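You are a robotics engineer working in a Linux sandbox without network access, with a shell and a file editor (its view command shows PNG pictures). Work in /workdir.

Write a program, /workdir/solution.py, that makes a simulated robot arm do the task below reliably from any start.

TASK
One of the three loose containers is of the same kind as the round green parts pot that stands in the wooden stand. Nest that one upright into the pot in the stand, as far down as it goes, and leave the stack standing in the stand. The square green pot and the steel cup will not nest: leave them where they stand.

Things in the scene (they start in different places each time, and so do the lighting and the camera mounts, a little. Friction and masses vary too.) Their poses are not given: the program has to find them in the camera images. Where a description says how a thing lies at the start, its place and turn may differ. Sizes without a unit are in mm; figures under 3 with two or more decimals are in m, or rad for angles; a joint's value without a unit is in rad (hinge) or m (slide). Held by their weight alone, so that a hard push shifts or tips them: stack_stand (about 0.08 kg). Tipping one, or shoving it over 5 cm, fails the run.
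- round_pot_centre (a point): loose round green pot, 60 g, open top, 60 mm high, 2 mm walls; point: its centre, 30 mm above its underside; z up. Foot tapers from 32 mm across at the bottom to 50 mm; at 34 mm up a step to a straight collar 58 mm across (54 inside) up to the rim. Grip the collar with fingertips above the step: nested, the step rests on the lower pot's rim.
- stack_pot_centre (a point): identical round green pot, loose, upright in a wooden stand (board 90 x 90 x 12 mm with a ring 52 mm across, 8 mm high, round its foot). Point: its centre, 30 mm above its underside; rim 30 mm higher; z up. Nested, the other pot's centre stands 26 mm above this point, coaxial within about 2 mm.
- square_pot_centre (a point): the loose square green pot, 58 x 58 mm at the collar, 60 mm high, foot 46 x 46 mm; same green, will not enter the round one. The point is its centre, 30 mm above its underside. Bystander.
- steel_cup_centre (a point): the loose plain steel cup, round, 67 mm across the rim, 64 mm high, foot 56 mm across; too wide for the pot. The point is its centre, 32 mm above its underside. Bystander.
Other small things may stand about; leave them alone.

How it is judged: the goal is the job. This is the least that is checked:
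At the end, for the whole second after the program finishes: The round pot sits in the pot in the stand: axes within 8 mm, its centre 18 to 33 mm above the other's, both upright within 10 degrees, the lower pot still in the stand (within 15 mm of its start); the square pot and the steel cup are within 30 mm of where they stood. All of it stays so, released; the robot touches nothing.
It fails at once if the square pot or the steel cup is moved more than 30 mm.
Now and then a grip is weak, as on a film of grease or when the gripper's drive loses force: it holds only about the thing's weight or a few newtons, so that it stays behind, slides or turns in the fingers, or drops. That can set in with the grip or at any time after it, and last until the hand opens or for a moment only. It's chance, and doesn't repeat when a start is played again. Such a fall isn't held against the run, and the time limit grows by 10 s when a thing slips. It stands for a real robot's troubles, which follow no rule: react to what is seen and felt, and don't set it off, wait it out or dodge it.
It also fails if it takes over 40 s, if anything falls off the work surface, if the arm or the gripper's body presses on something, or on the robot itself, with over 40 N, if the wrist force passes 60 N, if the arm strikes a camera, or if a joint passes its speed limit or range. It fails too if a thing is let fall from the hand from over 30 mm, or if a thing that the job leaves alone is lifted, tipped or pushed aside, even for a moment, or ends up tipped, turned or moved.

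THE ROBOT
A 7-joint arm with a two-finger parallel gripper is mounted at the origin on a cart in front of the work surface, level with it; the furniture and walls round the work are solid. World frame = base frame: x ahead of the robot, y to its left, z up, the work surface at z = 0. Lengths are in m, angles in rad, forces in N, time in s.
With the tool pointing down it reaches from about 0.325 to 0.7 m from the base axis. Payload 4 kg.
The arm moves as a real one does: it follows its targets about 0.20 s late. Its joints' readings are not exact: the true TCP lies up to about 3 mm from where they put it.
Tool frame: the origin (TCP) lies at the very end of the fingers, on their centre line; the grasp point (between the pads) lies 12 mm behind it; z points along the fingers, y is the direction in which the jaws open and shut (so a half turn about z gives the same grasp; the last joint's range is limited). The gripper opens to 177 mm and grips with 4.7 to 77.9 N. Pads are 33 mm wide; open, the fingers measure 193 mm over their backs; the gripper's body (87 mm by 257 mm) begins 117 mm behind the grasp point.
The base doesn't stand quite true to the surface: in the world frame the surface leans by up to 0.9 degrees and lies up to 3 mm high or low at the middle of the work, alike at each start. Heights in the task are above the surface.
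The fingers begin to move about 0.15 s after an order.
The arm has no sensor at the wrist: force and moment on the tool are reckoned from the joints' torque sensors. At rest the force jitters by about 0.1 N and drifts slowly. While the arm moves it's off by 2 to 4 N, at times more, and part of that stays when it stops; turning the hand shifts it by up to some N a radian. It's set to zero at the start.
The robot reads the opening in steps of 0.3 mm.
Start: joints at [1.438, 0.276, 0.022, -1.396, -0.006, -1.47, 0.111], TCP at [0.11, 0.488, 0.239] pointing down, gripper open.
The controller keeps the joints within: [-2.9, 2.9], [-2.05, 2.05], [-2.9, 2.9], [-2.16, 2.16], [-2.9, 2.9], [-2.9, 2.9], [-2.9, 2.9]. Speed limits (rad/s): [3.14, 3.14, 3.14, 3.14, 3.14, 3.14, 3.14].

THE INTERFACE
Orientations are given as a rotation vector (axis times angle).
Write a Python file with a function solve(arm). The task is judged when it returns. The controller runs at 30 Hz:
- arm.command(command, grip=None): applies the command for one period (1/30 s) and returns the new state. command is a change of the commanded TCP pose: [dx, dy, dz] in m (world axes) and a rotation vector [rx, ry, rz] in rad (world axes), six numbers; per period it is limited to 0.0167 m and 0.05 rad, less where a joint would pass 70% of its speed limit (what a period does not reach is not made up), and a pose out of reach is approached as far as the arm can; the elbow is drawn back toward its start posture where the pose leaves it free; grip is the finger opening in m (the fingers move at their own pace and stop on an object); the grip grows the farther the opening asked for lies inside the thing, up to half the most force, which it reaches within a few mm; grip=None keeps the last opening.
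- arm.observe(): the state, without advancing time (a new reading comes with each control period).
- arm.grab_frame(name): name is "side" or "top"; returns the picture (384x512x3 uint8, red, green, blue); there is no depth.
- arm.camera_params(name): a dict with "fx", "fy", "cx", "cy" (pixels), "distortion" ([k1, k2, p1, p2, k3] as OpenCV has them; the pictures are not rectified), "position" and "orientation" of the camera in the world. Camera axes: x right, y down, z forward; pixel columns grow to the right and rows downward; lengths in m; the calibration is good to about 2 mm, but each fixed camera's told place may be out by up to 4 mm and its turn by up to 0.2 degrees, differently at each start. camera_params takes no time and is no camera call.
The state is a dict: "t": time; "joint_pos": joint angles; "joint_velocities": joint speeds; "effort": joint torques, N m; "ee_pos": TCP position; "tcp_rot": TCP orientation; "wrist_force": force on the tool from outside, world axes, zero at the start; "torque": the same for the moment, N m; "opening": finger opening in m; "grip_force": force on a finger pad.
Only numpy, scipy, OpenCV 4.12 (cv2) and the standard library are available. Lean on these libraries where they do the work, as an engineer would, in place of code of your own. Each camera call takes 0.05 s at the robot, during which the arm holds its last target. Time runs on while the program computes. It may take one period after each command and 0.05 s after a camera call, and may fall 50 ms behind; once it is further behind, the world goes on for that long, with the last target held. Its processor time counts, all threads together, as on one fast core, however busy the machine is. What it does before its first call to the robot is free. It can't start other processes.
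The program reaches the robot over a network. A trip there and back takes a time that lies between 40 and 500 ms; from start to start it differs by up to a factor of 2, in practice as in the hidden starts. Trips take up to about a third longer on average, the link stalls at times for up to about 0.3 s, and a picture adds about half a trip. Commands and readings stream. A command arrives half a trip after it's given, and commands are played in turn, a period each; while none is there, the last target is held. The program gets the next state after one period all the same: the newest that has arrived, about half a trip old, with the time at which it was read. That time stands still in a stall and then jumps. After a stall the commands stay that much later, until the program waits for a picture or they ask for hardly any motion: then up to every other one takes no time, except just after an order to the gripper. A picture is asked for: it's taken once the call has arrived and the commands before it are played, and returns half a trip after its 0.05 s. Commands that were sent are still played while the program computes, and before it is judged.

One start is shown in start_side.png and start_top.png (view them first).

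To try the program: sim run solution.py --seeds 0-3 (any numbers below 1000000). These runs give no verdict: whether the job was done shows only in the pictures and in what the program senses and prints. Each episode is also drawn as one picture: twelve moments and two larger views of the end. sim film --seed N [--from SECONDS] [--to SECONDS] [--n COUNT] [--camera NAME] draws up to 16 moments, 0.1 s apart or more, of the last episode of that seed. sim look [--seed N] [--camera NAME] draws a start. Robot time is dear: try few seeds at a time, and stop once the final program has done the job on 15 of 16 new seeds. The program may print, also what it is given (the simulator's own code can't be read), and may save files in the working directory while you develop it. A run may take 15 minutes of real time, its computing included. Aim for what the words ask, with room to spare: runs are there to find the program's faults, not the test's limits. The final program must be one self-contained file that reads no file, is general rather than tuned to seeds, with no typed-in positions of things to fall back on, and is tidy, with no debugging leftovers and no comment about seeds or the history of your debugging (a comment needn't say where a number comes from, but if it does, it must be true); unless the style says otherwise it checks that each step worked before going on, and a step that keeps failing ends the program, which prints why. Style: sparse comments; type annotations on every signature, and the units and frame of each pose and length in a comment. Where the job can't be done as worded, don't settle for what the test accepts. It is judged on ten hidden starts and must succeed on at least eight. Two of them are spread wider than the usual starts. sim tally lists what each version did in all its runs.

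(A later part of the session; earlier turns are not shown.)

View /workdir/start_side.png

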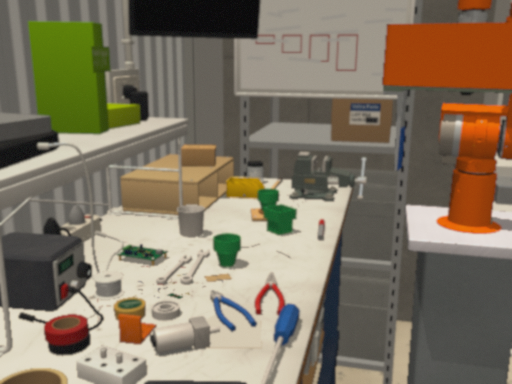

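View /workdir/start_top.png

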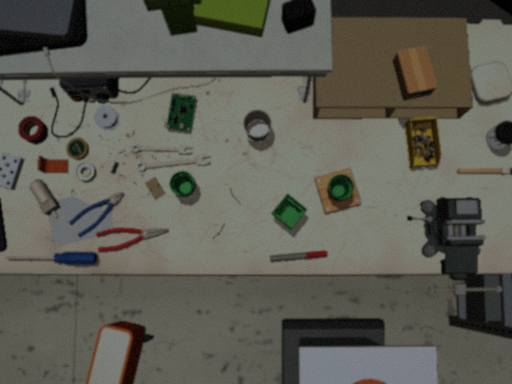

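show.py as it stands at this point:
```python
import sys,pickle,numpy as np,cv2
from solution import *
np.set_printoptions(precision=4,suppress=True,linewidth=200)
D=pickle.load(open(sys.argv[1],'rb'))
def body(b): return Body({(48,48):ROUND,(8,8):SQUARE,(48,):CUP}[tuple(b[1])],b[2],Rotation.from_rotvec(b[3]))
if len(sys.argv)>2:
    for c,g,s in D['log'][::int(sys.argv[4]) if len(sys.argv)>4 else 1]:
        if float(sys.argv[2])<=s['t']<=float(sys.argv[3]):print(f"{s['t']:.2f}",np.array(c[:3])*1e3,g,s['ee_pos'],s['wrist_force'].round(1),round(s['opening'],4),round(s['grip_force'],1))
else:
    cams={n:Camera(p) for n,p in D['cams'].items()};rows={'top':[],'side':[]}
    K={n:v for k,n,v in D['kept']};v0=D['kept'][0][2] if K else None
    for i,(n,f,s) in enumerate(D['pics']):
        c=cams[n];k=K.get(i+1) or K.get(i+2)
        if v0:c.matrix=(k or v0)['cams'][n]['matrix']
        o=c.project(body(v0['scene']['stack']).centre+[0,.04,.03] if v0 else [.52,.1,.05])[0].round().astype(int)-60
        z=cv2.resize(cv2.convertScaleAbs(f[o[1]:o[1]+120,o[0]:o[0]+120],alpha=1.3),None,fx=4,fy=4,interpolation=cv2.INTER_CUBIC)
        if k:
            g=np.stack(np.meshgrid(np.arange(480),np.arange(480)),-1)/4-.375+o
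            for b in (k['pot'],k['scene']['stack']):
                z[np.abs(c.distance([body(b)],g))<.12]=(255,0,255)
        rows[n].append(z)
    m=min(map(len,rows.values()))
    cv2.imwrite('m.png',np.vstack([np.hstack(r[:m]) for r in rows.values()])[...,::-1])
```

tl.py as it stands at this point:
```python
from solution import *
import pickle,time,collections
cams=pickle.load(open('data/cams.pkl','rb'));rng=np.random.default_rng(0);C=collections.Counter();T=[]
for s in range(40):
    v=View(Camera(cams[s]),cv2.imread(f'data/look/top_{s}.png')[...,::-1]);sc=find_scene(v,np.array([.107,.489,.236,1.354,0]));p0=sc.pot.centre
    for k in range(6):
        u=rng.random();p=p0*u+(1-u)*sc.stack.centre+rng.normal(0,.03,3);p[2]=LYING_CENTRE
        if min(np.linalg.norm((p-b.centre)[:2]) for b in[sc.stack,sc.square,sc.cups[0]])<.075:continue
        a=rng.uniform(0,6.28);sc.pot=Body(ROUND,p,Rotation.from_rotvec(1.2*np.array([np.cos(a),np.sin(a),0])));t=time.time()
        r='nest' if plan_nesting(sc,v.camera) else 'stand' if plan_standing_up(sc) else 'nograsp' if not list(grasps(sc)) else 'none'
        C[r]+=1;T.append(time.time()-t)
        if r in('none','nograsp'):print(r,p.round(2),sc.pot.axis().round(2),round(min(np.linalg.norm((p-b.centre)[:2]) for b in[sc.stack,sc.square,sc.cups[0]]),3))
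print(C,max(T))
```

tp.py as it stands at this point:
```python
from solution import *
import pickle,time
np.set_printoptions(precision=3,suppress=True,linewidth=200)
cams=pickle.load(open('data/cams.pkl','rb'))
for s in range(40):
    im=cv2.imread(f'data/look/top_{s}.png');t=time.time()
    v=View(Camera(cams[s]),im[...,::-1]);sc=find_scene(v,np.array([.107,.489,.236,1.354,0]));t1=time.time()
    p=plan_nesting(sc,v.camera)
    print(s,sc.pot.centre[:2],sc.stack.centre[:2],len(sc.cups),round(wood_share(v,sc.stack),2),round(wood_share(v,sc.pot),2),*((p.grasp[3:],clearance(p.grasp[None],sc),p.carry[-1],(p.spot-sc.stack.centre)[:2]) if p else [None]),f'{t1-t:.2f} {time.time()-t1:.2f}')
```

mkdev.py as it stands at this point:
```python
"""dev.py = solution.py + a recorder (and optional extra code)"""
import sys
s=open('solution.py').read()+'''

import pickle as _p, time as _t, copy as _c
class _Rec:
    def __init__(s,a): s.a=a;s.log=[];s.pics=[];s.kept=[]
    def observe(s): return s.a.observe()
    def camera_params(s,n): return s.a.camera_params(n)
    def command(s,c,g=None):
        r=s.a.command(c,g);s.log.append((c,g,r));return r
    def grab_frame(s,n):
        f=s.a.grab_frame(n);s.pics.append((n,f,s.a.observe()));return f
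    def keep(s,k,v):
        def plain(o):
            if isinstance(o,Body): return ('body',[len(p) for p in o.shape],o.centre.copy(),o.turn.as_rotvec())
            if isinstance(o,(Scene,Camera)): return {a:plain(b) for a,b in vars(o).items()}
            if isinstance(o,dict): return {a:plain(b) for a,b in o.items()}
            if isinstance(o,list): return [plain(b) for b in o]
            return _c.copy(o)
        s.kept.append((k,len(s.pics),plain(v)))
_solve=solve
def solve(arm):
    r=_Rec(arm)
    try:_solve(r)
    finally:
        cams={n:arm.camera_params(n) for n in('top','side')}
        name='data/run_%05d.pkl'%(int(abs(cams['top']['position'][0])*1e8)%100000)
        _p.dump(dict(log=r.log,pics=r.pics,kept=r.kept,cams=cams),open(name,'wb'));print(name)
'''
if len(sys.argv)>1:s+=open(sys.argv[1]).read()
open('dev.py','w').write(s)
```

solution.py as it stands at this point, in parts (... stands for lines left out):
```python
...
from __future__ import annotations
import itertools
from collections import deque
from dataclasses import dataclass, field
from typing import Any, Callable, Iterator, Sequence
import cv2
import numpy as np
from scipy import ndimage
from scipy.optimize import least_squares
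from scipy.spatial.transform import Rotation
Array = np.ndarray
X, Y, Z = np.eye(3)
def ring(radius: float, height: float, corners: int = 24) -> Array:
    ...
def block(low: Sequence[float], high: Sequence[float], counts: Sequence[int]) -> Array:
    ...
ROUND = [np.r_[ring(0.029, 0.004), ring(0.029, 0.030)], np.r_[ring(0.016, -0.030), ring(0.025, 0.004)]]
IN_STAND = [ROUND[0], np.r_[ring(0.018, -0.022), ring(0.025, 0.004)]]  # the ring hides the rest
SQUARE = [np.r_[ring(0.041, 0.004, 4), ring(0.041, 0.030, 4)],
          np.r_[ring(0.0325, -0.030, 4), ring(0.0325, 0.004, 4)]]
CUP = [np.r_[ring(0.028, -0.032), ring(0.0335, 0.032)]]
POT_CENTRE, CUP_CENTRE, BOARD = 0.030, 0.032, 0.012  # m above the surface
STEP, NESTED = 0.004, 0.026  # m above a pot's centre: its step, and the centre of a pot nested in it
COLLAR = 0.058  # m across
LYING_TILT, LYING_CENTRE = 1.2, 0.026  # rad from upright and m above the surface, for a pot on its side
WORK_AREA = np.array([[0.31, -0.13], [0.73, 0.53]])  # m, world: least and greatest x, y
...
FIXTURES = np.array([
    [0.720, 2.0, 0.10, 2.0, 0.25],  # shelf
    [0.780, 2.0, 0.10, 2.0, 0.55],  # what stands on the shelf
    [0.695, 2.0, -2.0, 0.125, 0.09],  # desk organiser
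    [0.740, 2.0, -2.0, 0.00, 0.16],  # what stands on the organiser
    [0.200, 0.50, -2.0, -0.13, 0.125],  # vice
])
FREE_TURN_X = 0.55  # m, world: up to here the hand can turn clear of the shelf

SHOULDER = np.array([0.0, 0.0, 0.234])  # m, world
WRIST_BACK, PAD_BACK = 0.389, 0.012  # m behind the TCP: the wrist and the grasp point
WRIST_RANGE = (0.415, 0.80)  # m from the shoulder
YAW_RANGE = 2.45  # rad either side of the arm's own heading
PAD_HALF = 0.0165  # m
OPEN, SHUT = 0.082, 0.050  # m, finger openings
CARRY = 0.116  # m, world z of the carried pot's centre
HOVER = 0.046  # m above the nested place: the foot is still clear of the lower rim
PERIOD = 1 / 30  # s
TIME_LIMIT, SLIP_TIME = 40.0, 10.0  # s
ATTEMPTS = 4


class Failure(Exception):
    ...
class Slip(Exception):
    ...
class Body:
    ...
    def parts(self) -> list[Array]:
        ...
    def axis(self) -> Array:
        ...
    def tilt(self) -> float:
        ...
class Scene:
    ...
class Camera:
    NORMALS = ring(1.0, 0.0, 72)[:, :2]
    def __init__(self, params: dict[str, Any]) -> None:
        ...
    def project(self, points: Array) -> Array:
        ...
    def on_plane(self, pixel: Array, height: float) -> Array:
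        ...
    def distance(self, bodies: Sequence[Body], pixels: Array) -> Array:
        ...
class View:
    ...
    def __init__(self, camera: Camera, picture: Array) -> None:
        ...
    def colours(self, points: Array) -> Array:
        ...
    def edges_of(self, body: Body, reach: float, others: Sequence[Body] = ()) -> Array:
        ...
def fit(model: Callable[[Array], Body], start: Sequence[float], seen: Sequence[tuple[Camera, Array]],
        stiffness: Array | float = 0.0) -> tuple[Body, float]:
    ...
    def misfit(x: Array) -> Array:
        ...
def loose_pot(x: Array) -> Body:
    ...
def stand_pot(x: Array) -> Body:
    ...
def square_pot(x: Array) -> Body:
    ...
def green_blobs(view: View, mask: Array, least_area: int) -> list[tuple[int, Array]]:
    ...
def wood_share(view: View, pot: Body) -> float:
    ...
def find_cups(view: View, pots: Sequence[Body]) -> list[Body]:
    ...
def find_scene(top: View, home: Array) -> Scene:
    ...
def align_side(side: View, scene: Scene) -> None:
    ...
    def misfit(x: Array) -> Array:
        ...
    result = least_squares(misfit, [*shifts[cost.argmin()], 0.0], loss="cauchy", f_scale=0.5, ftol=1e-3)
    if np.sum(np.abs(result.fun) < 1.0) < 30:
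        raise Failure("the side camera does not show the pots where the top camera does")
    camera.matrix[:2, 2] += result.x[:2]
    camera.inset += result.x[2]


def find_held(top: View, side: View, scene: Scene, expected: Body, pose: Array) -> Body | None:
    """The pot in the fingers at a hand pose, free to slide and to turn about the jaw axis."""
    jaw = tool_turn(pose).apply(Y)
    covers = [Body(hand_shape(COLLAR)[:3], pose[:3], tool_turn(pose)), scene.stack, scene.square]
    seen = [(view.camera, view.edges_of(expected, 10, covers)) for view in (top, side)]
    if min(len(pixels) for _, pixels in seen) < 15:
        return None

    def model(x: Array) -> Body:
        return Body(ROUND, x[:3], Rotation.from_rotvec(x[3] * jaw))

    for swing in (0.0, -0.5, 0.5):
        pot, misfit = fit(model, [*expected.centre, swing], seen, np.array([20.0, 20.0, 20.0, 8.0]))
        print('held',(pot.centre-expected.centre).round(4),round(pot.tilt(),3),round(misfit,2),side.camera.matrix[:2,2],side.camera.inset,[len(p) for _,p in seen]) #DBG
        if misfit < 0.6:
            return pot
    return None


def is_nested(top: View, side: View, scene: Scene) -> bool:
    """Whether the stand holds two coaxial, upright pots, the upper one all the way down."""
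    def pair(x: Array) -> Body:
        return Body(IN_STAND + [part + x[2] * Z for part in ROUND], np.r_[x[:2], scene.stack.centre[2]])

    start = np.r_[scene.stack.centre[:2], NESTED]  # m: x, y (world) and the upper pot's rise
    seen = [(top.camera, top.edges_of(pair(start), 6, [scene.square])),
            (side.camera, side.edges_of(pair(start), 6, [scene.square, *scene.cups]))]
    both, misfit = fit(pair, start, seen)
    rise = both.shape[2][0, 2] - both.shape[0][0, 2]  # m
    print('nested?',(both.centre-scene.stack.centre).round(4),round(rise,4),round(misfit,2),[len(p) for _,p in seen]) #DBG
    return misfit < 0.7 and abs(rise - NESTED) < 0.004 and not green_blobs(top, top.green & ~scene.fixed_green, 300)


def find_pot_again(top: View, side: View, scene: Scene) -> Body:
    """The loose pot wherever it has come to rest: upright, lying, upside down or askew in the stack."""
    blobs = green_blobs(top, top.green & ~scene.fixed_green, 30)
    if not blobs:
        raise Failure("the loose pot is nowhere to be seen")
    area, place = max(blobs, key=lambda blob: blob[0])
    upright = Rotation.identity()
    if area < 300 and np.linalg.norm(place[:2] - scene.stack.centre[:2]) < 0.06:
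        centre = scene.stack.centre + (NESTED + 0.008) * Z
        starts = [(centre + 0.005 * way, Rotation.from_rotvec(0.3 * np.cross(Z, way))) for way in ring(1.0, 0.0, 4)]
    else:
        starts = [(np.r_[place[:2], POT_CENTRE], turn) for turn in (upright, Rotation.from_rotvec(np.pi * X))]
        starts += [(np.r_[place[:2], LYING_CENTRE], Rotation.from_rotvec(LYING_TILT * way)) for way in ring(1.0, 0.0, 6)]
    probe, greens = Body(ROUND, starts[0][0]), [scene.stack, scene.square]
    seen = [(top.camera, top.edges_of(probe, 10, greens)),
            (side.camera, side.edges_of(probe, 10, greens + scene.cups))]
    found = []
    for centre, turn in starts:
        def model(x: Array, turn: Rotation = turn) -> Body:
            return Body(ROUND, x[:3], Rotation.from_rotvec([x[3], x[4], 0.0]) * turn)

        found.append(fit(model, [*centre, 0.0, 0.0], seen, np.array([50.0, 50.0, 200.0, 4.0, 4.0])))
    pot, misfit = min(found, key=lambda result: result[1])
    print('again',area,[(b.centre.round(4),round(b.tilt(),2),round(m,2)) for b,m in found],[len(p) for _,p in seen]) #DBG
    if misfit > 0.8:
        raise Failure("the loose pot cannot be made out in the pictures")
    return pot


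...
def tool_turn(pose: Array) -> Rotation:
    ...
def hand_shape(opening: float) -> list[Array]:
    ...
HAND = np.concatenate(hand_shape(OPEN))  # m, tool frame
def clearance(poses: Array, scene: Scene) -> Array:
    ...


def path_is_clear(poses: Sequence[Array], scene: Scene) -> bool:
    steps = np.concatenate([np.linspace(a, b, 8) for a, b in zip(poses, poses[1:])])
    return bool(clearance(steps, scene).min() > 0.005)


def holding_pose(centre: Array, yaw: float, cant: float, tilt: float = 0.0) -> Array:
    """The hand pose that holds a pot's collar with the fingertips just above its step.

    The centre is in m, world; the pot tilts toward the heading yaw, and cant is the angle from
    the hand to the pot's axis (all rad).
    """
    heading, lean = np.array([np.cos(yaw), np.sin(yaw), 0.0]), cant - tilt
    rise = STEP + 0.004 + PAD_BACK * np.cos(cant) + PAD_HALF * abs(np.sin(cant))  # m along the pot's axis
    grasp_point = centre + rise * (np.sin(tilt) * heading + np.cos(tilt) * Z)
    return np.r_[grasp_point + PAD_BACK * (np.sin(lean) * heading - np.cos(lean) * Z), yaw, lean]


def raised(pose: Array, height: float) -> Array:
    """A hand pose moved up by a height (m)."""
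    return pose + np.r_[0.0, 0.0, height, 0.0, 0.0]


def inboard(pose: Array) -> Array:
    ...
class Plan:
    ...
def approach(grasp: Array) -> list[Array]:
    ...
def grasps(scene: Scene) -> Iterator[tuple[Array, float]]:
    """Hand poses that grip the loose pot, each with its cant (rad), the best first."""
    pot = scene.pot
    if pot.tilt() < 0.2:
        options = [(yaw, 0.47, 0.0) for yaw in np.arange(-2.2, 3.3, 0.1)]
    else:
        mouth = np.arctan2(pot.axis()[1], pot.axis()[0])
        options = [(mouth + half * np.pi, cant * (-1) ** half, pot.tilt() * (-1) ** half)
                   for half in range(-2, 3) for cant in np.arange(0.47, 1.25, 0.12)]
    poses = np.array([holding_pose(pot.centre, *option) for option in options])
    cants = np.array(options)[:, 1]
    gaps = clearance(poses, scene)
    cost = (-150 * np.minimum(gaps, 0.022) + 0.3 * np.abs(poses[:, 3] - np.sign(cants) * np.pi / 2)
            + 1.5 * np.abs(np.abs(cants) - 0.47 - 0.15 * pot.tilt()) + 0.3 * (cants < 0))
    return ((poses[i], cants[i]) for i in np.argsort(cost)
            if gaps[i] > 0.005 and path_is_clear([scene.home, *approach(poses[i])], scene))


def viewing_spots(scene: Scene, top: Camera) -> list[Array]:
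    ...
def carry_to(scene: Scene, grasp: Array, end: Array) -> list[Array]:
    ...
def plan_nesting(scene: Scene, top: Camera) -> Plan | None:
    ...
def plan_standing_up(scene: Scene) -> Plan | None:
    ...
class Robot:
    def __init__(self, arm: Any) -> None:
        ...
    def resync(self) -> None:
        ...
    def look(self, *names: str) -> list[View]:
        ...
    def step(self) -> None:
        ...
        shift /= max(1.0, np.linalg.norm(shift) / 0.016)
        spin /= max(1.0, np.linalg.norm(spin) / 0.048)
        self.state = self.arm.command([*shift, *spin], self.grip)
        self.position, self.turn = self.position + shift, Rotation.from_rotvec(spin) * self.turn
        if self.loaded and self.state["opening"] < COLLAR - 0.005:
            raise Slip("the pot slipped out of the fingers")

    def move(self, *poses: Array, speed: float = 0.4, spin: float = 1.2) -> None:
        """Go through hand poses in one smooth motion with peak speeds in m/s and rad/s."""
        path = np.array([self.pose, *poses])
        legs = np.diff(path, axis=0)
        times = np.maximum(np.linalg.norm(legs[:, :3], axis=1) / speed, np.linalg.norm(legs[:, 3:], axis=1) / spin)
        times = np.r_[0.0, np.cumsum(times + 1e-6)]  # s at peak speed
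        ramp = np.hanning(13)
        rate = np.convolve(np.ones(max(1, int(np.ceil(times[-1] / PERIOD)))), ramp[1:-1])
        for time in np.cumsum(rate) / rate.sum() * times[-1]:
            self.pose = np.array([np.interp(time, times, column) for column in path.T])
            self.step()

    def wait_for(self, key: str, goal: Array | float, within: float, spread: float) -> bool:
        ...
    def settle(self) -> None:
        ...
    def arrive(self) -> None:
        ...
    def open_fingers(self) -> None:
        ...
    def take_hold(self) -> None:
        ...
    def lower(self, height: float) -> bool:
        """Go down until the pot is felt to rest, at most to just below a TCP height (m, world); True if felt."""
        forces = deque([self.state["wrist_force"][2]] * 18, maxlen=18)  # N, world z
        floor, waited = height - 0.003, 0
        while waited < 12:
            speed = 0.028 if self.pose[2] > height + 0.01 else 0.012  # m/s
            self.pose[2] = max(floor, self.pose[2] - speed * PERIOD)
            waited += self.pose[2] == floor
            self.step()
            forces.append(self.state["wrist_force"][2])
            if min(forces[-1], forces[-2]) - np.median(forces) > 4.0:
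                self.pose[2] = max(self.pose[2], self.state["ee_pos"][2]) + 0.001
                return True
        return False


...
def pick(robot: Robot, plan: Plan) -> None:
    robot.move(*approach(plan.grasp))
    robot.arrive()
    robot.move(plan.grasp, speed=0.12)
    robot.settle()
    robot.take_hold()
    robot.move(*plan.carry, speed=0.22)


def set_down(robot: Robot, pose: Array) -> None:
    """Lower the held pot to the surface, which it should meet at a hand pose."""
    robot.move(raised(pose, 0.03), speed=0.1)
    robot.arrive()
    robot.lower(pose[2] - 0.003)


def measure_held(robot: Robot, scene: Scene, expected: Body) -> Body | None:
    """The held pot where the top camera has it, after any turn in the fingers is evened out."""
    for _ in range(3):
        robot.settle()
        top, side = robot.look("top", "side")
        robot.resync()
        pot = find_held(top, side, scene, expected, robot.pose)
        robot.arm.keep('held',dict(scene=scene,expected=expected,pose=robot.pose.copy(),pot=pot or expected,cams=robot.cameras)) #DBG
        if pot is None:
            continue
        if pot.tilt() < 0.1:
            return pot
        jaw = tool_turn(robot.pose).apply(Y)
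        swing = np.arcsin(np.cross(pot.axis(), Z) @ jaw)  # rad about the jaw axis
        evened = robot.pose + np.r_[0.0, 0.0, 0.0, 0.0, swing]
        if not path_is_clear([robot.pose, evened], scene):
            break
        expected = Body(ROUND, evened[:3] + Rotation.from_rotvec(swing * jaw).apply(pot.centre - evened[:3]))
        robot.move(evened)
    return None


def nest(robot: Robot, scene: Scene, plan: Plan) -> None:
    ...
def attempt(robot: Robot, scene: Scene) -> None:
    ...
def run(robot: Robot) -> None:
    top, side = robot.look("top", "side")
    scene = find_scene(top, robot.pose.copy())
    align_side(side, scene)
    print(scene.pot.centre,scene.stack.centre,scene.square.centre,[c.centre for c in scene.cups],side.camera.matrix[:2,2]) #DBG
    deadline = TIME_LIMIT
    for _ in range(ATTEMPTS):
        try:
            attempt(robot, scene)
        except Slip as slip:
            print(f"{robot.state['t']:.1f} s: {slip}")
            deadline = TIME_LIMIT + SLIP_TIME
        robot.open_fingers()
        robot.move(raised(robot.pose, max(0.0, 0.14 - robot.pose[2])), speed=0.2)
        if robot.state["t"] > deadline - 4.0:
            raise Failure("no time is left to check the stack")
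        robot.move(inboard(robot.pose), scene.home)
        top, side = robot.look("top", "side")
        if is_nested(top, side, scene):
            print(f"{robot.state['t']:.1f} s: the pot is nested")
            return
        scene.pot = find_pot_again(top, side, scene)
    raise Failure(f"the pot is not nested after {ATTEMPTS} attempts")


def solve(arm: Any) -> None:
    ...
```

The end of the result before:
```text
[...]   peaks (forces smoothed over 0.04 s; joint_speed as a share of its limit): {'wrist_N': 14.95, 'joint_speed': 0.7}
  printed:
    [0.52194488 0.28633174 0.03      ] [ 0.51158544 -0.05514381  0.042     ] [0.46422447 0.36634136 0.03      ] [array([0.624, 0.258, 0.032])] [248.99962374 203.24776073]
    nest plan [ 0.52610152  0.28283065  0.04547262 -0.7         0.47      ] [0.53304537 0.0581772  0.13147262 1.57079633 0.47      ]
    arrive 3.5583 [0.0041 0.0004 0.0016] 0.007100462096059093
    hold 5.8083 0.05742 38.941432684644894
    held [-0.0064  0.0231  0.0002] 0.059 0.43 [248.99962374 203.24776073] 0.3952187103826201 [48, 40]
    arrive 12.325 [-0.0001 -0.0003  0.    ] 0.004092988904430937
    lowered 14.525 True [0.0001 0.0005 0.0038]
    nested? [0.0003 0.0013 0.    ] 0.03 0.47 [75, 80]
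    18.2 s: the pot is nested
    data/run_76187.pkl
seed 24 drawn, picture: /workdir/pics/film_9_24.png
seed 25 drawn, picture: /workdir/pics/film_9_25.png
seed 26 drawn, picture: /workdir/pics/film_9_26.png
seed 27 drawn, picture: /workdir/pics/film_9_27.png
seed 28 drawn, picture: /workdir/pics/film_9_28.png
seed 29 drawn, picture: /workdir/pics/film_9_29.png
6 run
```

```bash
cd /workdir; cat > rise.py <<'E'
import sys,pickle
from solution import *
np.set_printoptions(precision=4,suppress=True,linewidth=200)
def body(b,sh): return Body(sh,b[2],Rotation.from_rotvec(b[3]))
ims=[]
for f in sys.argv[1:]:
    D=pickle.load(open(f'data/run_{f}.pkl','rb'));k=D['kept'][0][2];c=Camera(D['cams']['side']);c.matrix=k['cams']['side']['matrix'];c.inset=k['cams']['side']['inset']
    st=body(k['scene']['stack'],IN_STAND);o=[];col=[]
    for i,dz in((1,0),(3,0),(-1,.026)):
        v=View(c,D['pics'][i][1]);b=Body(ROUND,st.centre+dz*Z);px=v.edges_of(b,3);u=c.project(b.centre)[0]
        px=px[(np.abs(px[:,0]-u[0])<6)&(px[:,1]<u[1]-8)];o.append(np.median(c.distance([b],px))*2.7 if len(px) else np.nan)
        q=c.project(st.centre+.02*Z)[0].round().astype(int)-32
        col.append(cv2.resize(D['pics'][i][1][q[1]:q[1]+64,q[0]:q[0]+64],None,fx=4,fy=4,interpolation=cv2.INTER_CUBIC))
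    ims.append(np.vstack(col))
    Q=np.array([s['joint_velocities'] for _,_,s in D['log']])
    print(f,'top edge above model, mm (start, held, end)',np.round(o,1),'true rise',round(26+o[2]-np.nanmean(o[:2]),1),np.abs(Q).max(0).round(1))
cv2.imwrite('m.png',np.hstack(ims)[...,::-1])
E
python rise.py 45033 42664 76350 60308 46833 76187; python show.py data/run_42664.pkl 10.2 11.8
```

View /workdir/m.png

```text
45033 top edge above model, mm (start, held, end) [1.3 1.2 2.8] true rise 27.5 [1.1 0.8 0.8 0.8 0.8 0.9 2.1]
42664 top edge above model, mm (start, held, end) [2.7 3.1 3.2] true rise 26.3 [1.3 0.8 0.9 0.8 0.8 0.7 1.9]
76350 top edge above model, mm (start, held, end) [3.7 3.9 3.1] true rise 25.3 [1.1 0.7 0.6 0.8 0.9 0.8 2.2]
60308 top edge above model, mm (start, held, end) [1.7 1.6 0.9] true rise 25.3 [0.9 0.7 0.5 0.7 0.7 0.8 1.9]
46833 top edge above model, mm (start, held, end) [4.2 nan 3.4] true rise 25.3 [1.2 0.6 0.5 0.7 0.7 0.6 1.7]
76187 top edge above model, mm (start, held, end) [3.4 3.5 3.9] true rise 26.4 [0.9 0.8 0.7 0.8 1.1 0.8 2.2]
10.20 [ 0.   0.  -0.4] 0.05 [0.4267 0.0266 0.0985] [-1.6  1.5  1.7] 0.0577 38.9
10.25 [ 0.   0.  -0.4] 0.05 [0.4267 0.0266 0.0971] [-2.3  0.6  1.9] 0.0577 38.9
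10.28 [ 0.   0.  -0.4] 0.05 [0.4267 0.0266 0.0962] [-1.7  0.9  1.3] 0.0577 38.9
10.32 [ 0.   0.  -0.4] 0.05 [0.4266 0.0266 0.0953] [-1.5  1.2  1.1] 0.0577 38.9
10.36 [ 0.   0.  -0.4] 0.05 [0.4267 0.0266 0.0941] [-2.   1.1  1.2] 0.0577 38.9
10.38 [ 0.   0.  -0.4] 0.05 [0.4266 0.0266 0.0935] [-2.1  0.3  0.6] 0.0577 38.9
10.42 [ 0.   0.  -0.4] 0.05 [0.4266 0.0266 0.0928] [-2.1  0.1  0.7] 0.0577 38.9
10.46 [ 0.   0.  -0.4] 0.05 [0.4266 0.0266 0.0919] [-2.1  1.   0.7] 0.0577 38.9
10.49 [ 0.   0.  -0.4] 0.05 [0.4266 0.0266 0.0914] [-2.3  0.6  0.5] 0.0577 38.9
10.52 [ 0.   0.  -0.4] 0.05 [0.4266 0.0266 0.091 ] [-2.1  0.3  0.7] 0.0577 38.9
10.55 [ 0.   0.  -0.4] 0.05 [0.4267 0.0266 0.0905] [-2.1  0.1  0.4] 0.0577 38.9
10.57 [ 0.   0.  -0.4] 0.05 [0.4267 0.0266 0.0901] [-2.5  0.8  0.4] 0.0577 38.9
10.62 [ 0.   0.  -0.4] 0.05 [0.4267 0.0266 0.0895] [-1.9  0.8 -0.3] 0.0577 38.9
10.65 [ 0.   0.  -0.4] 0.05 [0.4267 0.0266 0.0891] [-2.4  0.6 -0.5] 0.0577 38.9
10.68 [ 0.   0.  -0.4] 0.05 [0.4267 0.0266 0.0888] [-2.1  0.8 -0.4] 0.0577 38.9
10.72 [ 0.   0.  -0.4] 0.05 [0.4267 0.0266 0.0881] [-2.3  0.8 -0.5] 0.0577 38.9
10.76 [ 0.   0.  -0.4] 0.05 [0.4267 0.0266 0.0877] [-1.8  0.8 -0.3] 0.0577 38.9
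10.78 [ 0.   0.  -0.4] 0.05 [0.4267 0.0266 0.0874] [-1.4  1.1  0.1] 0.0577 38.9
10.82 [ 0.   0.  -0.4] 0.05 [0.4267 0.0266 0.087 ] [-1.9  1.3  0.7] 0.0577 38.9
10.85 [ 0.   0.  -0.4] 0.05 [0.4267 0.0266 0.0866] [-1.8  1.4  1.3] 0.0577 38.9
10.88 [ 0.   0.  -0.4] 0.05 [0.4267 0.0266 0.0862] [-2.1  1.2  1.3] 0.0577 38.9
10.92 [ 0.   0.  -0.4] 0.05 [0.4267 0.0266 0.0858] [-2.   1.   1.1] 0.0577 38.9
10.95 [ 0.   0.  -0.4] 0.05 [0.4266 0.0267 0.0855] [-2.9  0.8  4.3] 0.0577 38.9
10.98 [ 0.   0.  -0.4] 0.05 [0.4268 0.0267 0.0855] [-3.2  0.3  6.6] 0.0577 39.0
11.00 [ 0.   0.  -0.4] 0.05 [0.4269 0.0268 0.0854] [-3.1  0.3  8. ] 0.0577 39.0
11.05 [0.     0.     7.5029] 0.082 [0.4268 0.027  0.0854] [-3.1 -0.4 10.8] 0.0577 39.0
11.08 [0. 0. 0.] 0.082 [0.4268 0.0271 0.0854] [-2.8 -0.7 12.3] 0.0577 39.0
11.12 [0. 0. 0.] 0.082 [0.4268 0.0272 0.0854] [-2.6 -0.7 13.3] 0.0577 39.0
11.14 [0. 0. 0.] 0.082 [0.4268 0.0273 0.0854] [-3.2 -0.7 15.4] 0.0577 39.0
11.18 [0. 0. 0.] 0.082 [0.4269 0.0272 0.0853] [-3.9 -0.9 16.7] 0.0577 39.0
11.22 [0. 0. 0.] 0.082 [0.4269 0.0269 0.0853] [-3.6  0.4 19.9] 0.0577 39.0
11.25 [0. 0. 0.] 0.082 [0.4269 0.0271 0.0852] [-4.1 -0.4 22.6] 0.0577 39.0
11.29 [0. 0. 0.] 0.082 [0.4269 0.0272 0.0852] [-4.7 -0.4 25.3] 0.0577 39.0
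11.32 [0. 0. 0.] 0.082 [0.4269 0.0272 0.0852] [-5.  -0.5 26.9] 0.0577 39.0
11.34 [0. 0. 0.] 0.082 [0.427  0.0271 0.0851] [-5.2 -0.5 28.5] 0.0577 39.0
11.38 [0. 0. 0.] 0.082 [0.427  0.0271 0.0851] [-5.  -0.5 28.5] 0.0577 39.0
11.43 [0. 0. 0.] 0.082 [0.427  0.0272 0.0851] [-5.1 -0.7 28.2] 0.0577 39.0
11.45 [0. 0. 0.] 0.082 [0.427  0.0272 0.0852] [-4.6 -0.5 25.4] 0.0577 39.0
11.48 [0. 0. 0.] 0.082 [0.4274 0.0258 0.0837] [ 0.5  0.3 -0.4] 0.06 0.0
11.51 [0. 0. 0.] 0.082 [0.4273 0.0259 0.0832] [-0.3 -0.1 -0.7] 0.0632 0.0
11.55 [0. 0. 0.] 0.082 [0.4277 0.0269 0.084 ] [-1.  -0.3  5. ] 0.0699 0.0
11.59 [0. 0. 0.] 0.082 [0.4269 0.028  0.0835] [-1.3  0.5 -0.8] 0.0767 0.0
11.62 [0. 0. 0.] 0.082 [0.4268 0.0284 0.0839] [ 0.3 -0.   2.7] 0.0793 0.0
11.64 [0.     0.     0.0664] 0.082 [0.4269 0.0285 0.0839] [1.3 0.1 2.8] 0.0801 0.0
11.68 [0.     0.     0.3144] 0.082 [0.426  0.0288 0.0838] [-0.4  0.3  0.9] 0.0812 0.0
11.72 [0.     0.     0.8102] 0.082 [0.426  0.0286 0.084 ] [1.3 0.1 1.9] 0.0817 0.0
11.76 [0.    0.    1.554] 0.082 [0.4257 0.0283 0.0842] [0.9 0.4 2.4] 0.082 0.0
11.78 [0.     0.     2.4793] 0.082 [0.4257 0.028  0.0844] [0.5 0.2 2.1] 0.082 0.0
```

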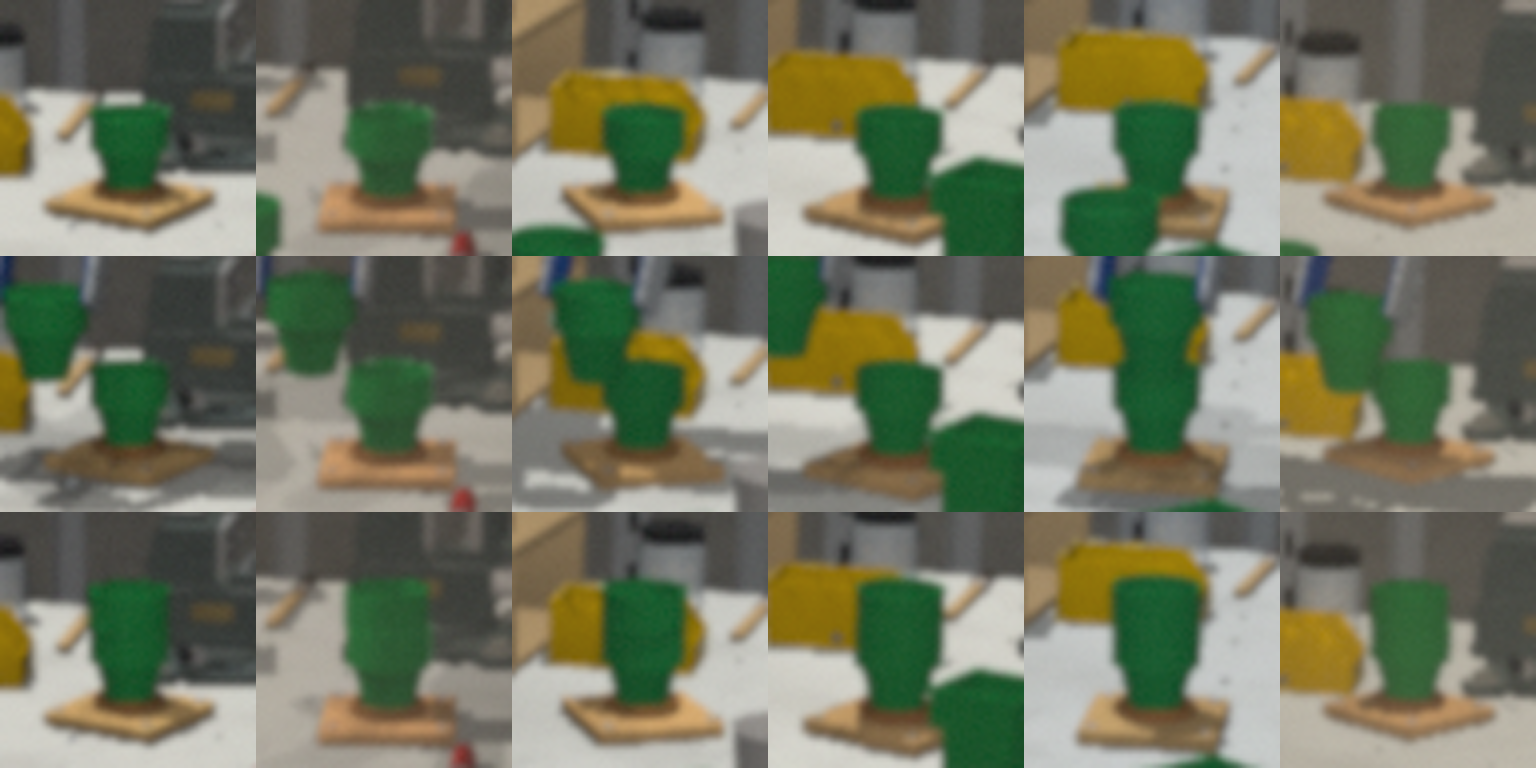

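```bash
cd /workdir; python - <<'E'
s=open('solution.py').read()
def rep(a,b):
    global s
    assert s.count(a)==1,a
    s=s.replace(a,b)
rep('def find_held(','''def find_stack_again(top: View, side: View, scene: Scene, others: Sequence[Body]) -> Body:
    """The pot in the stand from both cameras, which gives its height too."""
    seen = [(top.camera, top.edges_of(scene.stack, 4, [scene.square, *others])),
            (side.camera, side.edges_of(scene.stack, 4, [scene.square, *others, *scene.cups]))]
    stack, misfit = fit(lambda x: Body(IN_STAND, x), scene.stack.centre, seen, 100.0)
    print('stack',(stack.centre-scene.stack.centre).round(4),round(misfit,2),[len(p) for _,p in seen]) #DBG
    return stack if misfit < 0.7 else scene.stack


def find_held(''')
rep('''    align_side(side, scene)
''','''    align_side(side, scene)
    scene.stack = refit_stack(top, side, scene)
''')
rep('''        scene.pot = find_pot_again(top, side, scene)
''','''        scene.pot = find_pot_again(top, side, scene)
        scene.stack = refit_stack(top, side, scene)
''')
rep('def find_stack_again(top: View, side: View, scene: Scene, others: Sequence[Body])','def refit_stack(top: View, side: View, scene: Scene)')
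rep('[scene.square, *others]','[scene.square, scene.pot]')
rep('[scene.square, *others, *scene.cups]','[scene.square, scene.pot, *scene.cups]')
rep('spin: float = 1.2','spin: float = 0.85')
rep('''        robot.settle()
        top, side = robot.look''','''        robot.arrive()
        top, side = robot.look''')
rep("height - 0.003, 0","height - 0.002, 0")
rep("speed = 0.028 if self.pose[2] > height + 0.01 else 0.012","speed = 0.022 if self.pose[2] > height + 0.014 else 0.011")
rep("robot.lower(pose[2] - 0.003)","robot.lower(pose[2] - 0.004)")
open('solution.py','w').write(s)
E
python tl.py
cat > rs.py <<'E'
import sys,pickle
from solution import *
for f in sys.argv[1:]:
    D=pickle.load(open(f'data/run_{f}.pkl','rb'));top,side=[View(Camera(D['cams'][n]),p) for n,p,_ in D['pics'][:2]]
    sc=find_scene(top,None);align_side(side,sc);sc.stack=refit_stack(top,side,sc)
    t2,s2=[View(v.camera,p[1]) for v,p in zip((top,side),D['pics'][-2:])];is_nested(t2,s2,sc);print(is_nested(top,side,sc))
E
python rs.py 45033 42664 76350 60308 46833 76187
```

```text
nograsp [0.69 0.14 0.03] [0.29 0.89 0.36] 0.143
nograsp [0.63 0.14 0.03] [ 0.88 -0.3   0.36] 0.118
nograsp [0.65 0.08 0.03] [-0.67  0.64  0.36] 0.077
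nograsp [0.71 0.16 0.03] [-0.03 -0.93  0.36] 0.174
nograsp [0.71 0.19 0.03] [-0.17  0.92  0.36] 0.194
nograsp [0.62 0.17 0.03] [ 0.25 -0.9   0.36] 0.153
nograsp [0.62 0.13 0.03] [0.64 0.68 0.36] 0.156
nograsp [0.49 0.09 0.03] [0.87 0.34 0.36] 0.078
nograsp [0.67 0.1  0.03] [0.77 0.52 0.36] 0.081
nograsp [0.68 0.15 0.03] [ 0.49 -0.79  0.36] 0.12
nograsp [0.52 0.3  0.03] [-0.13 -0.92  0.36] 0.082
nograsp [0.52 0.24 0.03] [ 0.4  -0.84  0.36] 0.08
nograsp [0.48 0.2  0.03] [ 0.88 -0.29  0.36] 0.092
nograsp [0.51 0.19 0.03] [-0.9  -0.23  0.36] 0.084
nograsp [0.6  0.22 0.03] [ 0.1  -0.93  0.36] 0.142
nograsp [0.55 0.24 0.03] [0.28 0.89 0.36] 0.089
nograsp [0.56 0.13 0.03] [-0.88  0.32  0.36] 0.08
nograsp [0.6  0.22 0.03] [ 0.77 -0.52  0.36] 0.165
nograsp [0.44 0.07 0.03] [ 0.38 -0.85  0.36] 0.091
nograsp [0.53 0.22 0.03] [-0.6   0.71  0.36] 0.114
nograsp [0.57 0.19 0.03] [0.41 0.84 0.36] 0.089
nograsp [0.59 0.15 0.03] [ 0.75 -0.55  0.36] 0.092
nograsp [0.59 0.17 0.03] [-0.46  0.81  0.36] 0.086
nograsp [0.59 0.2  0.03] [ 0.47 -0.81  0.36] 0.086
nograsp [0.54 0.06 0.03] [ 0.86 -0.36  0.36] 0.084
nograsp [0.53 0.14 0.03] [-0.84 -0.41  0.36] 0.093
nograsp [0.58 0.24 0.03] [ 0.38 -0.85  0.36] 0.092
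nograsp [0.61 0.12 0.03] [0.14 0.92 0.36] 0.112
nograsp [0.54 0.21 0.03] [0.27 0.89 0.36] 0.106
nograsp [0.55 0.19 0.03] [0.37 0.86 0.36] 0.108
nograsp [0.47 0.1  0.03] [ 0.69 -0.63  0.36] 0.085
nograsp [0.61 0.06 0.03] [-0.51  0.78  0.36] 0.08
nograsp [0.63 0.11 0.03] [ 0.79 -0.49  0.36] 0.099
nograsp [0.55 0.22 0.03] [ 0.47 -0.81  0.36] 0.082
nograsp [0.49 0.03 0.03] [-0.51 -0.78  0.36] 0.088
nograsp [0.57 0.13 0.03] [ 0.43 -0.83  0.36] 0.145
nograsp [0.62 0.12 0.03] [-0.13  0.92  0.36] 0.173
nograsp [0.55 0.07 0.03] [0.91 0.21 0.36] 0.077
nograsp [0.5  0.18 0.03] [-0.86  0.35  0.36] 0.077
Counter({'nest': 99, 'nograsp': 39, 'stand': 13}) 0.0365748405456543
stack [-0.0002  0.0003  0.0015] 0.27 [71, 65]
nested? [0.0005 0.0015 0.    ] 0.0277 0.31 [76, 84]
nested? [-0.0003  0.0006  0.    ] 0.0304 0.77 [71, 65]
False
stack [-0.0006  0.0004  0.0021] 0.26 [66, 68]
nested? [ 0.0008 -0.0003  0.    ] 0.0273 0.37 [71, 87]
nested? [-0.  0.  0.] 0.2698 0.25 [66, 68]
False
stack [-0.0005  0.0005  0.0032] 0.23 [68, 64]
nested? [-0.0002  0.0022  0.    ] 0.0265 0.3 [71, 84]
nested? [ 0. -0.  0.] 37.5641 0.23 [68, 64]
False
stack [-0.0002  0.0001  0.0011] 0.21 [67, 62]
nested? [0.0001 0.0006 0.    ] 0.0257 0.21 [72, 82]
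nested? [ 0. -0.  0.] 0.3136 0.21 [67, 62]
False
stack [-0.0007  0.0003  0.0039] 0.14 [69, 61]
nested? [0.0001 0.0009 0.    ] 0.0257 0.28 [74, 88]
nested? [0. 0. 0.] -6.7718 0.26 [69, 70]
False
stack [-0.0012  0.0009  0.0038] 0.31 [70, 61]
nested? [0.0012 0.0008 0.    ] 0.0264 0.43 [75, 80]
nested? [-0.  0.  0.] 4.9318 0.31 [70, 61]
False
```

```bash
cd /workdir; python - <<'E'
s=open('solution.py').read()
def rep(a,b):
    global s
    assert s.count(a)==1,a
    s=s.replace(a,b)
def between(a,b,new):
    global s
    i=s.index(a);j=s.index(b,i) if b else len(s);s=s[:i]+new+s[j:]
between("    print('nested?'","def find_pot_again",'''    pixels = seen[1][1]
    upper_edges = (np.abs(side.camera.distance([both], pixels)) < 1) & (side.camera.distance([scene.stack], pixels) > 3)
    strays = green_blobs(top, top.green & ~scene.fixed_green, 300)
    print('nested?',(both.centre-scene.stack.centre).round(4),round(rise,4),round(misfit,2),[len(p) for _,p in seen],upper_edges.sum()) #DBG
    return misfit < 0.7 and abs(rise - NESTED) < 0.004 and upper_edges.sum() >= 12 and not strays


''')
between("def holding_pose","def raised",'''def holding_pose(centre: Array, yaw: float, cant: float, axis: Array = Z) -> Array:
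    """The hand pose that holds a pot's collar with the fingertips just above its step.

    The pot's centre (m) and axis are in the world frame; cant is the angle (rad) from the hand to that axis.
    """
    heading = np.array([np.cos(yaw), np.sin(yaw), 0.0])
    lean = cant - np.arctan2(axis @ heading, axis[2])
    rise = STEP + 0.004 + PAD_BACK * np.cos(cant) + PAD_HALF * abs(np.sin(cant))  # m along the pot's axis
    return np.r_[centre + rise * axis + PAD_BACK * (np.sin(lean) * heading - np.cos(lean) * Z), yaw, lean]


''')
between("    pot = scene.pot\n","    return ((poses[i]",'''    pot, axis = scene.pot, scene.pot.axis()
    if pot.tilt() < 0.2:
        axis, options = Z, [(yaw, CANT, 0.0) for yaw in np.arange(-2.2, 3.3, 0.1)]
    else:
        # The jaws close across a lying pot, and turn it square if they come a little askew.
        mouth = np.arctan2(axis[1], axis[0])
        options = [(mouth + half * np.pi + skew, cant * (-1) ** half, skew) for half in range(-2, 3)
                   for cant in np.arange(CANT, 1.35, 0.12) for skew in (0.0, -0.15, 0.15, -0.3, 0.3)]
    poses = np.array([holding_pose(pot.centre, yaw, cant, axis) for yaw, cant, _ in options])
    yaws, cants, skews = np.transpose(options)
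    gaps = clearance(poses, scene)
    cost = (-150 * np.minimum(gaps, 0.022) + 0.3 * np.abs(yaws - np.sign(cants) * np.pi / 2) + 4 * np.abs(skews)
            + 1.5 * np.abs(np.abs(cants) - CANT - 0.15 * pot.tilt()) + 0.3 * (cants < 0))
''')
rep("PAD_HALF = 0.0165  # m\n","PAD_HALF = 0.0165  # m\nCANT = 0.47  # rad between the hand and an upright pot's axis\n")
open('solution.py','w').write(s)
E
python tl.py | tail -1; python tp.py | grep -c None;python rs.py 45033 42664 76350 60308 46833 76187 | grep -v stack
cat > x_lay.py <<'E'
# dev only: the first attempt lays the pot on its side at a free spot
_att=attempt;_n=[0]
def attempt(robot,scene):
    _n[0]+=1
    if _n[0]>1: return _att(robot,scene)
    rng=np.random.default_rng(int(scene.pot.centre[0]*1e6))
    plan=plan_nesting(scene,robot.cameras['top']);g=plan.grasp
    others=np.array([b.centre[:2] for b in(scene.stack,scene.square,*scene.cups)])
    for _ in range(3000):
        p=np.r_[rng.uniform([.42,.1],[.58,.35]),.033];yaw=g[3]+rng.uniform(-1.2,1.2)
        e=holding_pose(p,yaw,CANT,np.array([np.cos(yaw)*np.sin(1.1),np.sin(yaw)*np.sin(1.1),np.cos(1.1)]))
        c=[raised(g,.085),inboard(raised(g,.085)),raised(e,.08)]
        if np.linalg.norm(others-p[:2],axis=1).min()>.11 and path_is_clear(c+[e],scene):break
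    else: raise Failure('no lay')
    print('lay',p,yaw)
    pick(robot,Plan(g,c,p));robot.move(e,speed=.15);robot.settle()
E
python mkdev.py x_lay.py; sim run dev.py --seeds 8-9
```

```text
Counter({'nest': 114, 'nograsp': 23, 'stand': 13, 'none': 1}) 0.06719636917114258
0
nested? [0.0005 0.0015 0.    ] 0.0277 0.31 [76, 84] 33
nested? [-0.0003  0.0006  0.    ] 0.0304 0.77 [71, 65] 0
False
nested? [ 0.0008 -0.0003  0.    ] 0.0273 0.37 [71, 87] 33
nested? [-0.  0.  0.] 0.2698 0.25 [66, 68] 0
False
nested? [-0.0002  0.0022  0.    ] 0.0265 0.3 [71, 84] 31
nested? [ 0. -0.  0.] 37.5641 0.23 [68, 64] 0
False
nested? [0.0001 0.0006 0.    ] 0.0257 0.21 [72, 82] 30
nested? [ 0. -0.  0.] 0.3136 0.21 [67, 62] 0
False
nested? [0.0001 0.0009 0.    ] 0.0257 0.28 [74, 88] 30
nested? [0. 0. 0.] -6.7718 0.26 [69, 70] 0
False
nested? [0.0012 0.0008 0.    ] 0.0264 0.43 [75, 80] 29
nested? [-0.  0.  0.] 4.9318 0.31 [70, 61] 0
False
seed 8: ran (30.67 s, 0.53 s of it while the program computed)
  peaks (forces smoothed over 0.04 s; joint_speed as a share of its limit): {'wrist_N': 6.9, 'joint_speed': 0.69}
  printed:
    stack [-0.0001  0.0004  0.0021] 0.31 [70, 67]
    [0.48900681 0.16204031 0.03      ] [0.42628114 0.00967585 0.04414222] [0.63908278 0.23669525 0.03      ] [array([0.438, 0.334, 0.032])] [250.83797197 198.68904946]
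    lay [0.44300131 0.20877248 0.033     ] 1.882679483318807
    arrive 3.125 [ 0.0037 -0.0006  0.0015] 0.006027489849679892
    hold 5.6583 0.057942 38.94998981180834
    nested? [-0.0001  0.      0.    ] 0.2578 0.3 [70, 67] 0
    again 593 [(array([0.4354, 0.2197, 0.0271]), 0.33, 1.02), (array([0.4388, 0.2066, 0.0344]), 1.94, 0.48), (array([0.4337, 0.2187, 0.0254]), 0.46, 1.07), (array([0.4348, 0.2147, 0.0297]), 1.43, 1.33), (array([0.4401, 0.2062, 0.0259]), 1.23, 0.16), (array([0.4401, 0.2062, 0.026 ]), 1.23, 0.15), (array([0.4401, 0.2062, 0.026 ]), 1.23, 0.16), (array([0.442 , 0.2137, 0.0185]), 1.01, 0.89)] [80, 36]
    stack [-0.  0.  0.] 0.31 [70, 67]
    nest plan [ 0.43346184  0.22869722  0.02385709  1.8585435  -0.28459098] [0.47071625 0.08597502 0.13742136 1.57079633 0.95      ]
    arrive 15.1333 [-0.0001 -0.0005  0.0014] 0.002086122134252062
    hold 17.2333 0.058203 38.82554203438758
    arrive 21.0333 [-0.0003 -0.0002 -0.0009] 0.0018950390587664887
    held [-0.0025  0.0015  0.0009] 0.018 0.24 [250.83797197 198.68904946] 0.5013945986554235 [48, 50]
    arrive 22.8083 [ 0.0003 -0.0002  0.0004] 0.0017679861401935653
    lowered 25.9167 True [-0.0007  0.0008 -0.0001]
    nested? [0.0003 0.0014 0.    ] 0.0266 0.35 [73, 84] 30
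    29.3 s: the pot is nested
    data/run_32854.pkl
seed 9: ran (28.77 s, 0.49 s of it while the program computed)
  peaks (forces smoothed over 0.04 s; joint_speed as a share of its limit): {'wrist_N': 7.8, 'joint_speed': 0.7}
  printed:
    stack [-0.      0.0009  0.0042] 0.43 [68, 64]
    [0.46227903 0.43306195 0.03      ] [0.55785128 0.01852741 0.04624273] [0.66708285 0.23312744 0.03      ] [array([0.444, 0.208, 0.032]), array([0.472, 0.21 , 0.032]), array([0.474, 0.21 , 0.032])] [250.90615543 205.10962163]
    lay [0.50443036 0.34997862 0.033     ] 2.3027523797377607
    arrive 2.5917 [ 0.0046 -0.0006  0.0032] 0.008747894318791626
    hold 4.4917 0.056376 38.946952080066666
    nested? [ 0.     -0.0001  0.    ] 0.2159 0.43 [68, 64] 0
    again 612 [(array([0.4943, 0.3536, 0.0287]), 0.34, 1.19), (array([0.502 , 0.3461, 0.0289]), 2.81, 1.08), (array([0.4947, 0.3469, 0.0226]), 1.62, 1.09), (array([0.4969, 0.346 , 0.0244]), 1.13, 1.09), (array([0.4899, 0.3451, 0.022 ]), 0.91, 1.01), (array([0.505 , 0.3437, 0.0254]), 1.22, 0.19), (array([0.505 , 0.3437, 0.0253]), 1.22, 0.19), (array([0.5025, 0.3517, 0.0275]), 1.71, 0.84)] [78, 69]
    stack [ 0.     -0.0001  0.    ] 0.43 [68, 64]
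    nest plan [ 0.48693883  0.3606026   0.02312507  2.38703412 -0.14945329] [0.5734855  0.10745673 0.13847381 1.57079633 1.07      ]
    arrive 13.9917 [-0.0015  0.0001 -0.0003] 0.0020307741964704883
    hold 15.9667 0.058203 38.931112996897355
    arrive 19.1333 [0.     0.0003 0.0004] 0.0020948413465817074
    held [0.004  0.0049 0.0062] 0.043 0.19 [250.90615543 205.10962163] 0.5324071696477783 [40, 41]
    arrive 20.65 [0.0003 0.0006 0.0005] 0.002099876969795439
    lowered 23.8667 True [ 0.0007 -0.0002  0.0003]
    nested? [0.0004 0.0005 0.    ] 0.0269 0.42 [73, 85] 33
    27.4 s: the pot is nested
    data/run_75595.pkl
seed 8 drawn, picture: /workdir/pics/film_11_8.png
seed 9 drawn, picture: /workdir/pics/film_11_9.png
2 run
```

View /workdir/pics/film_11_8.png

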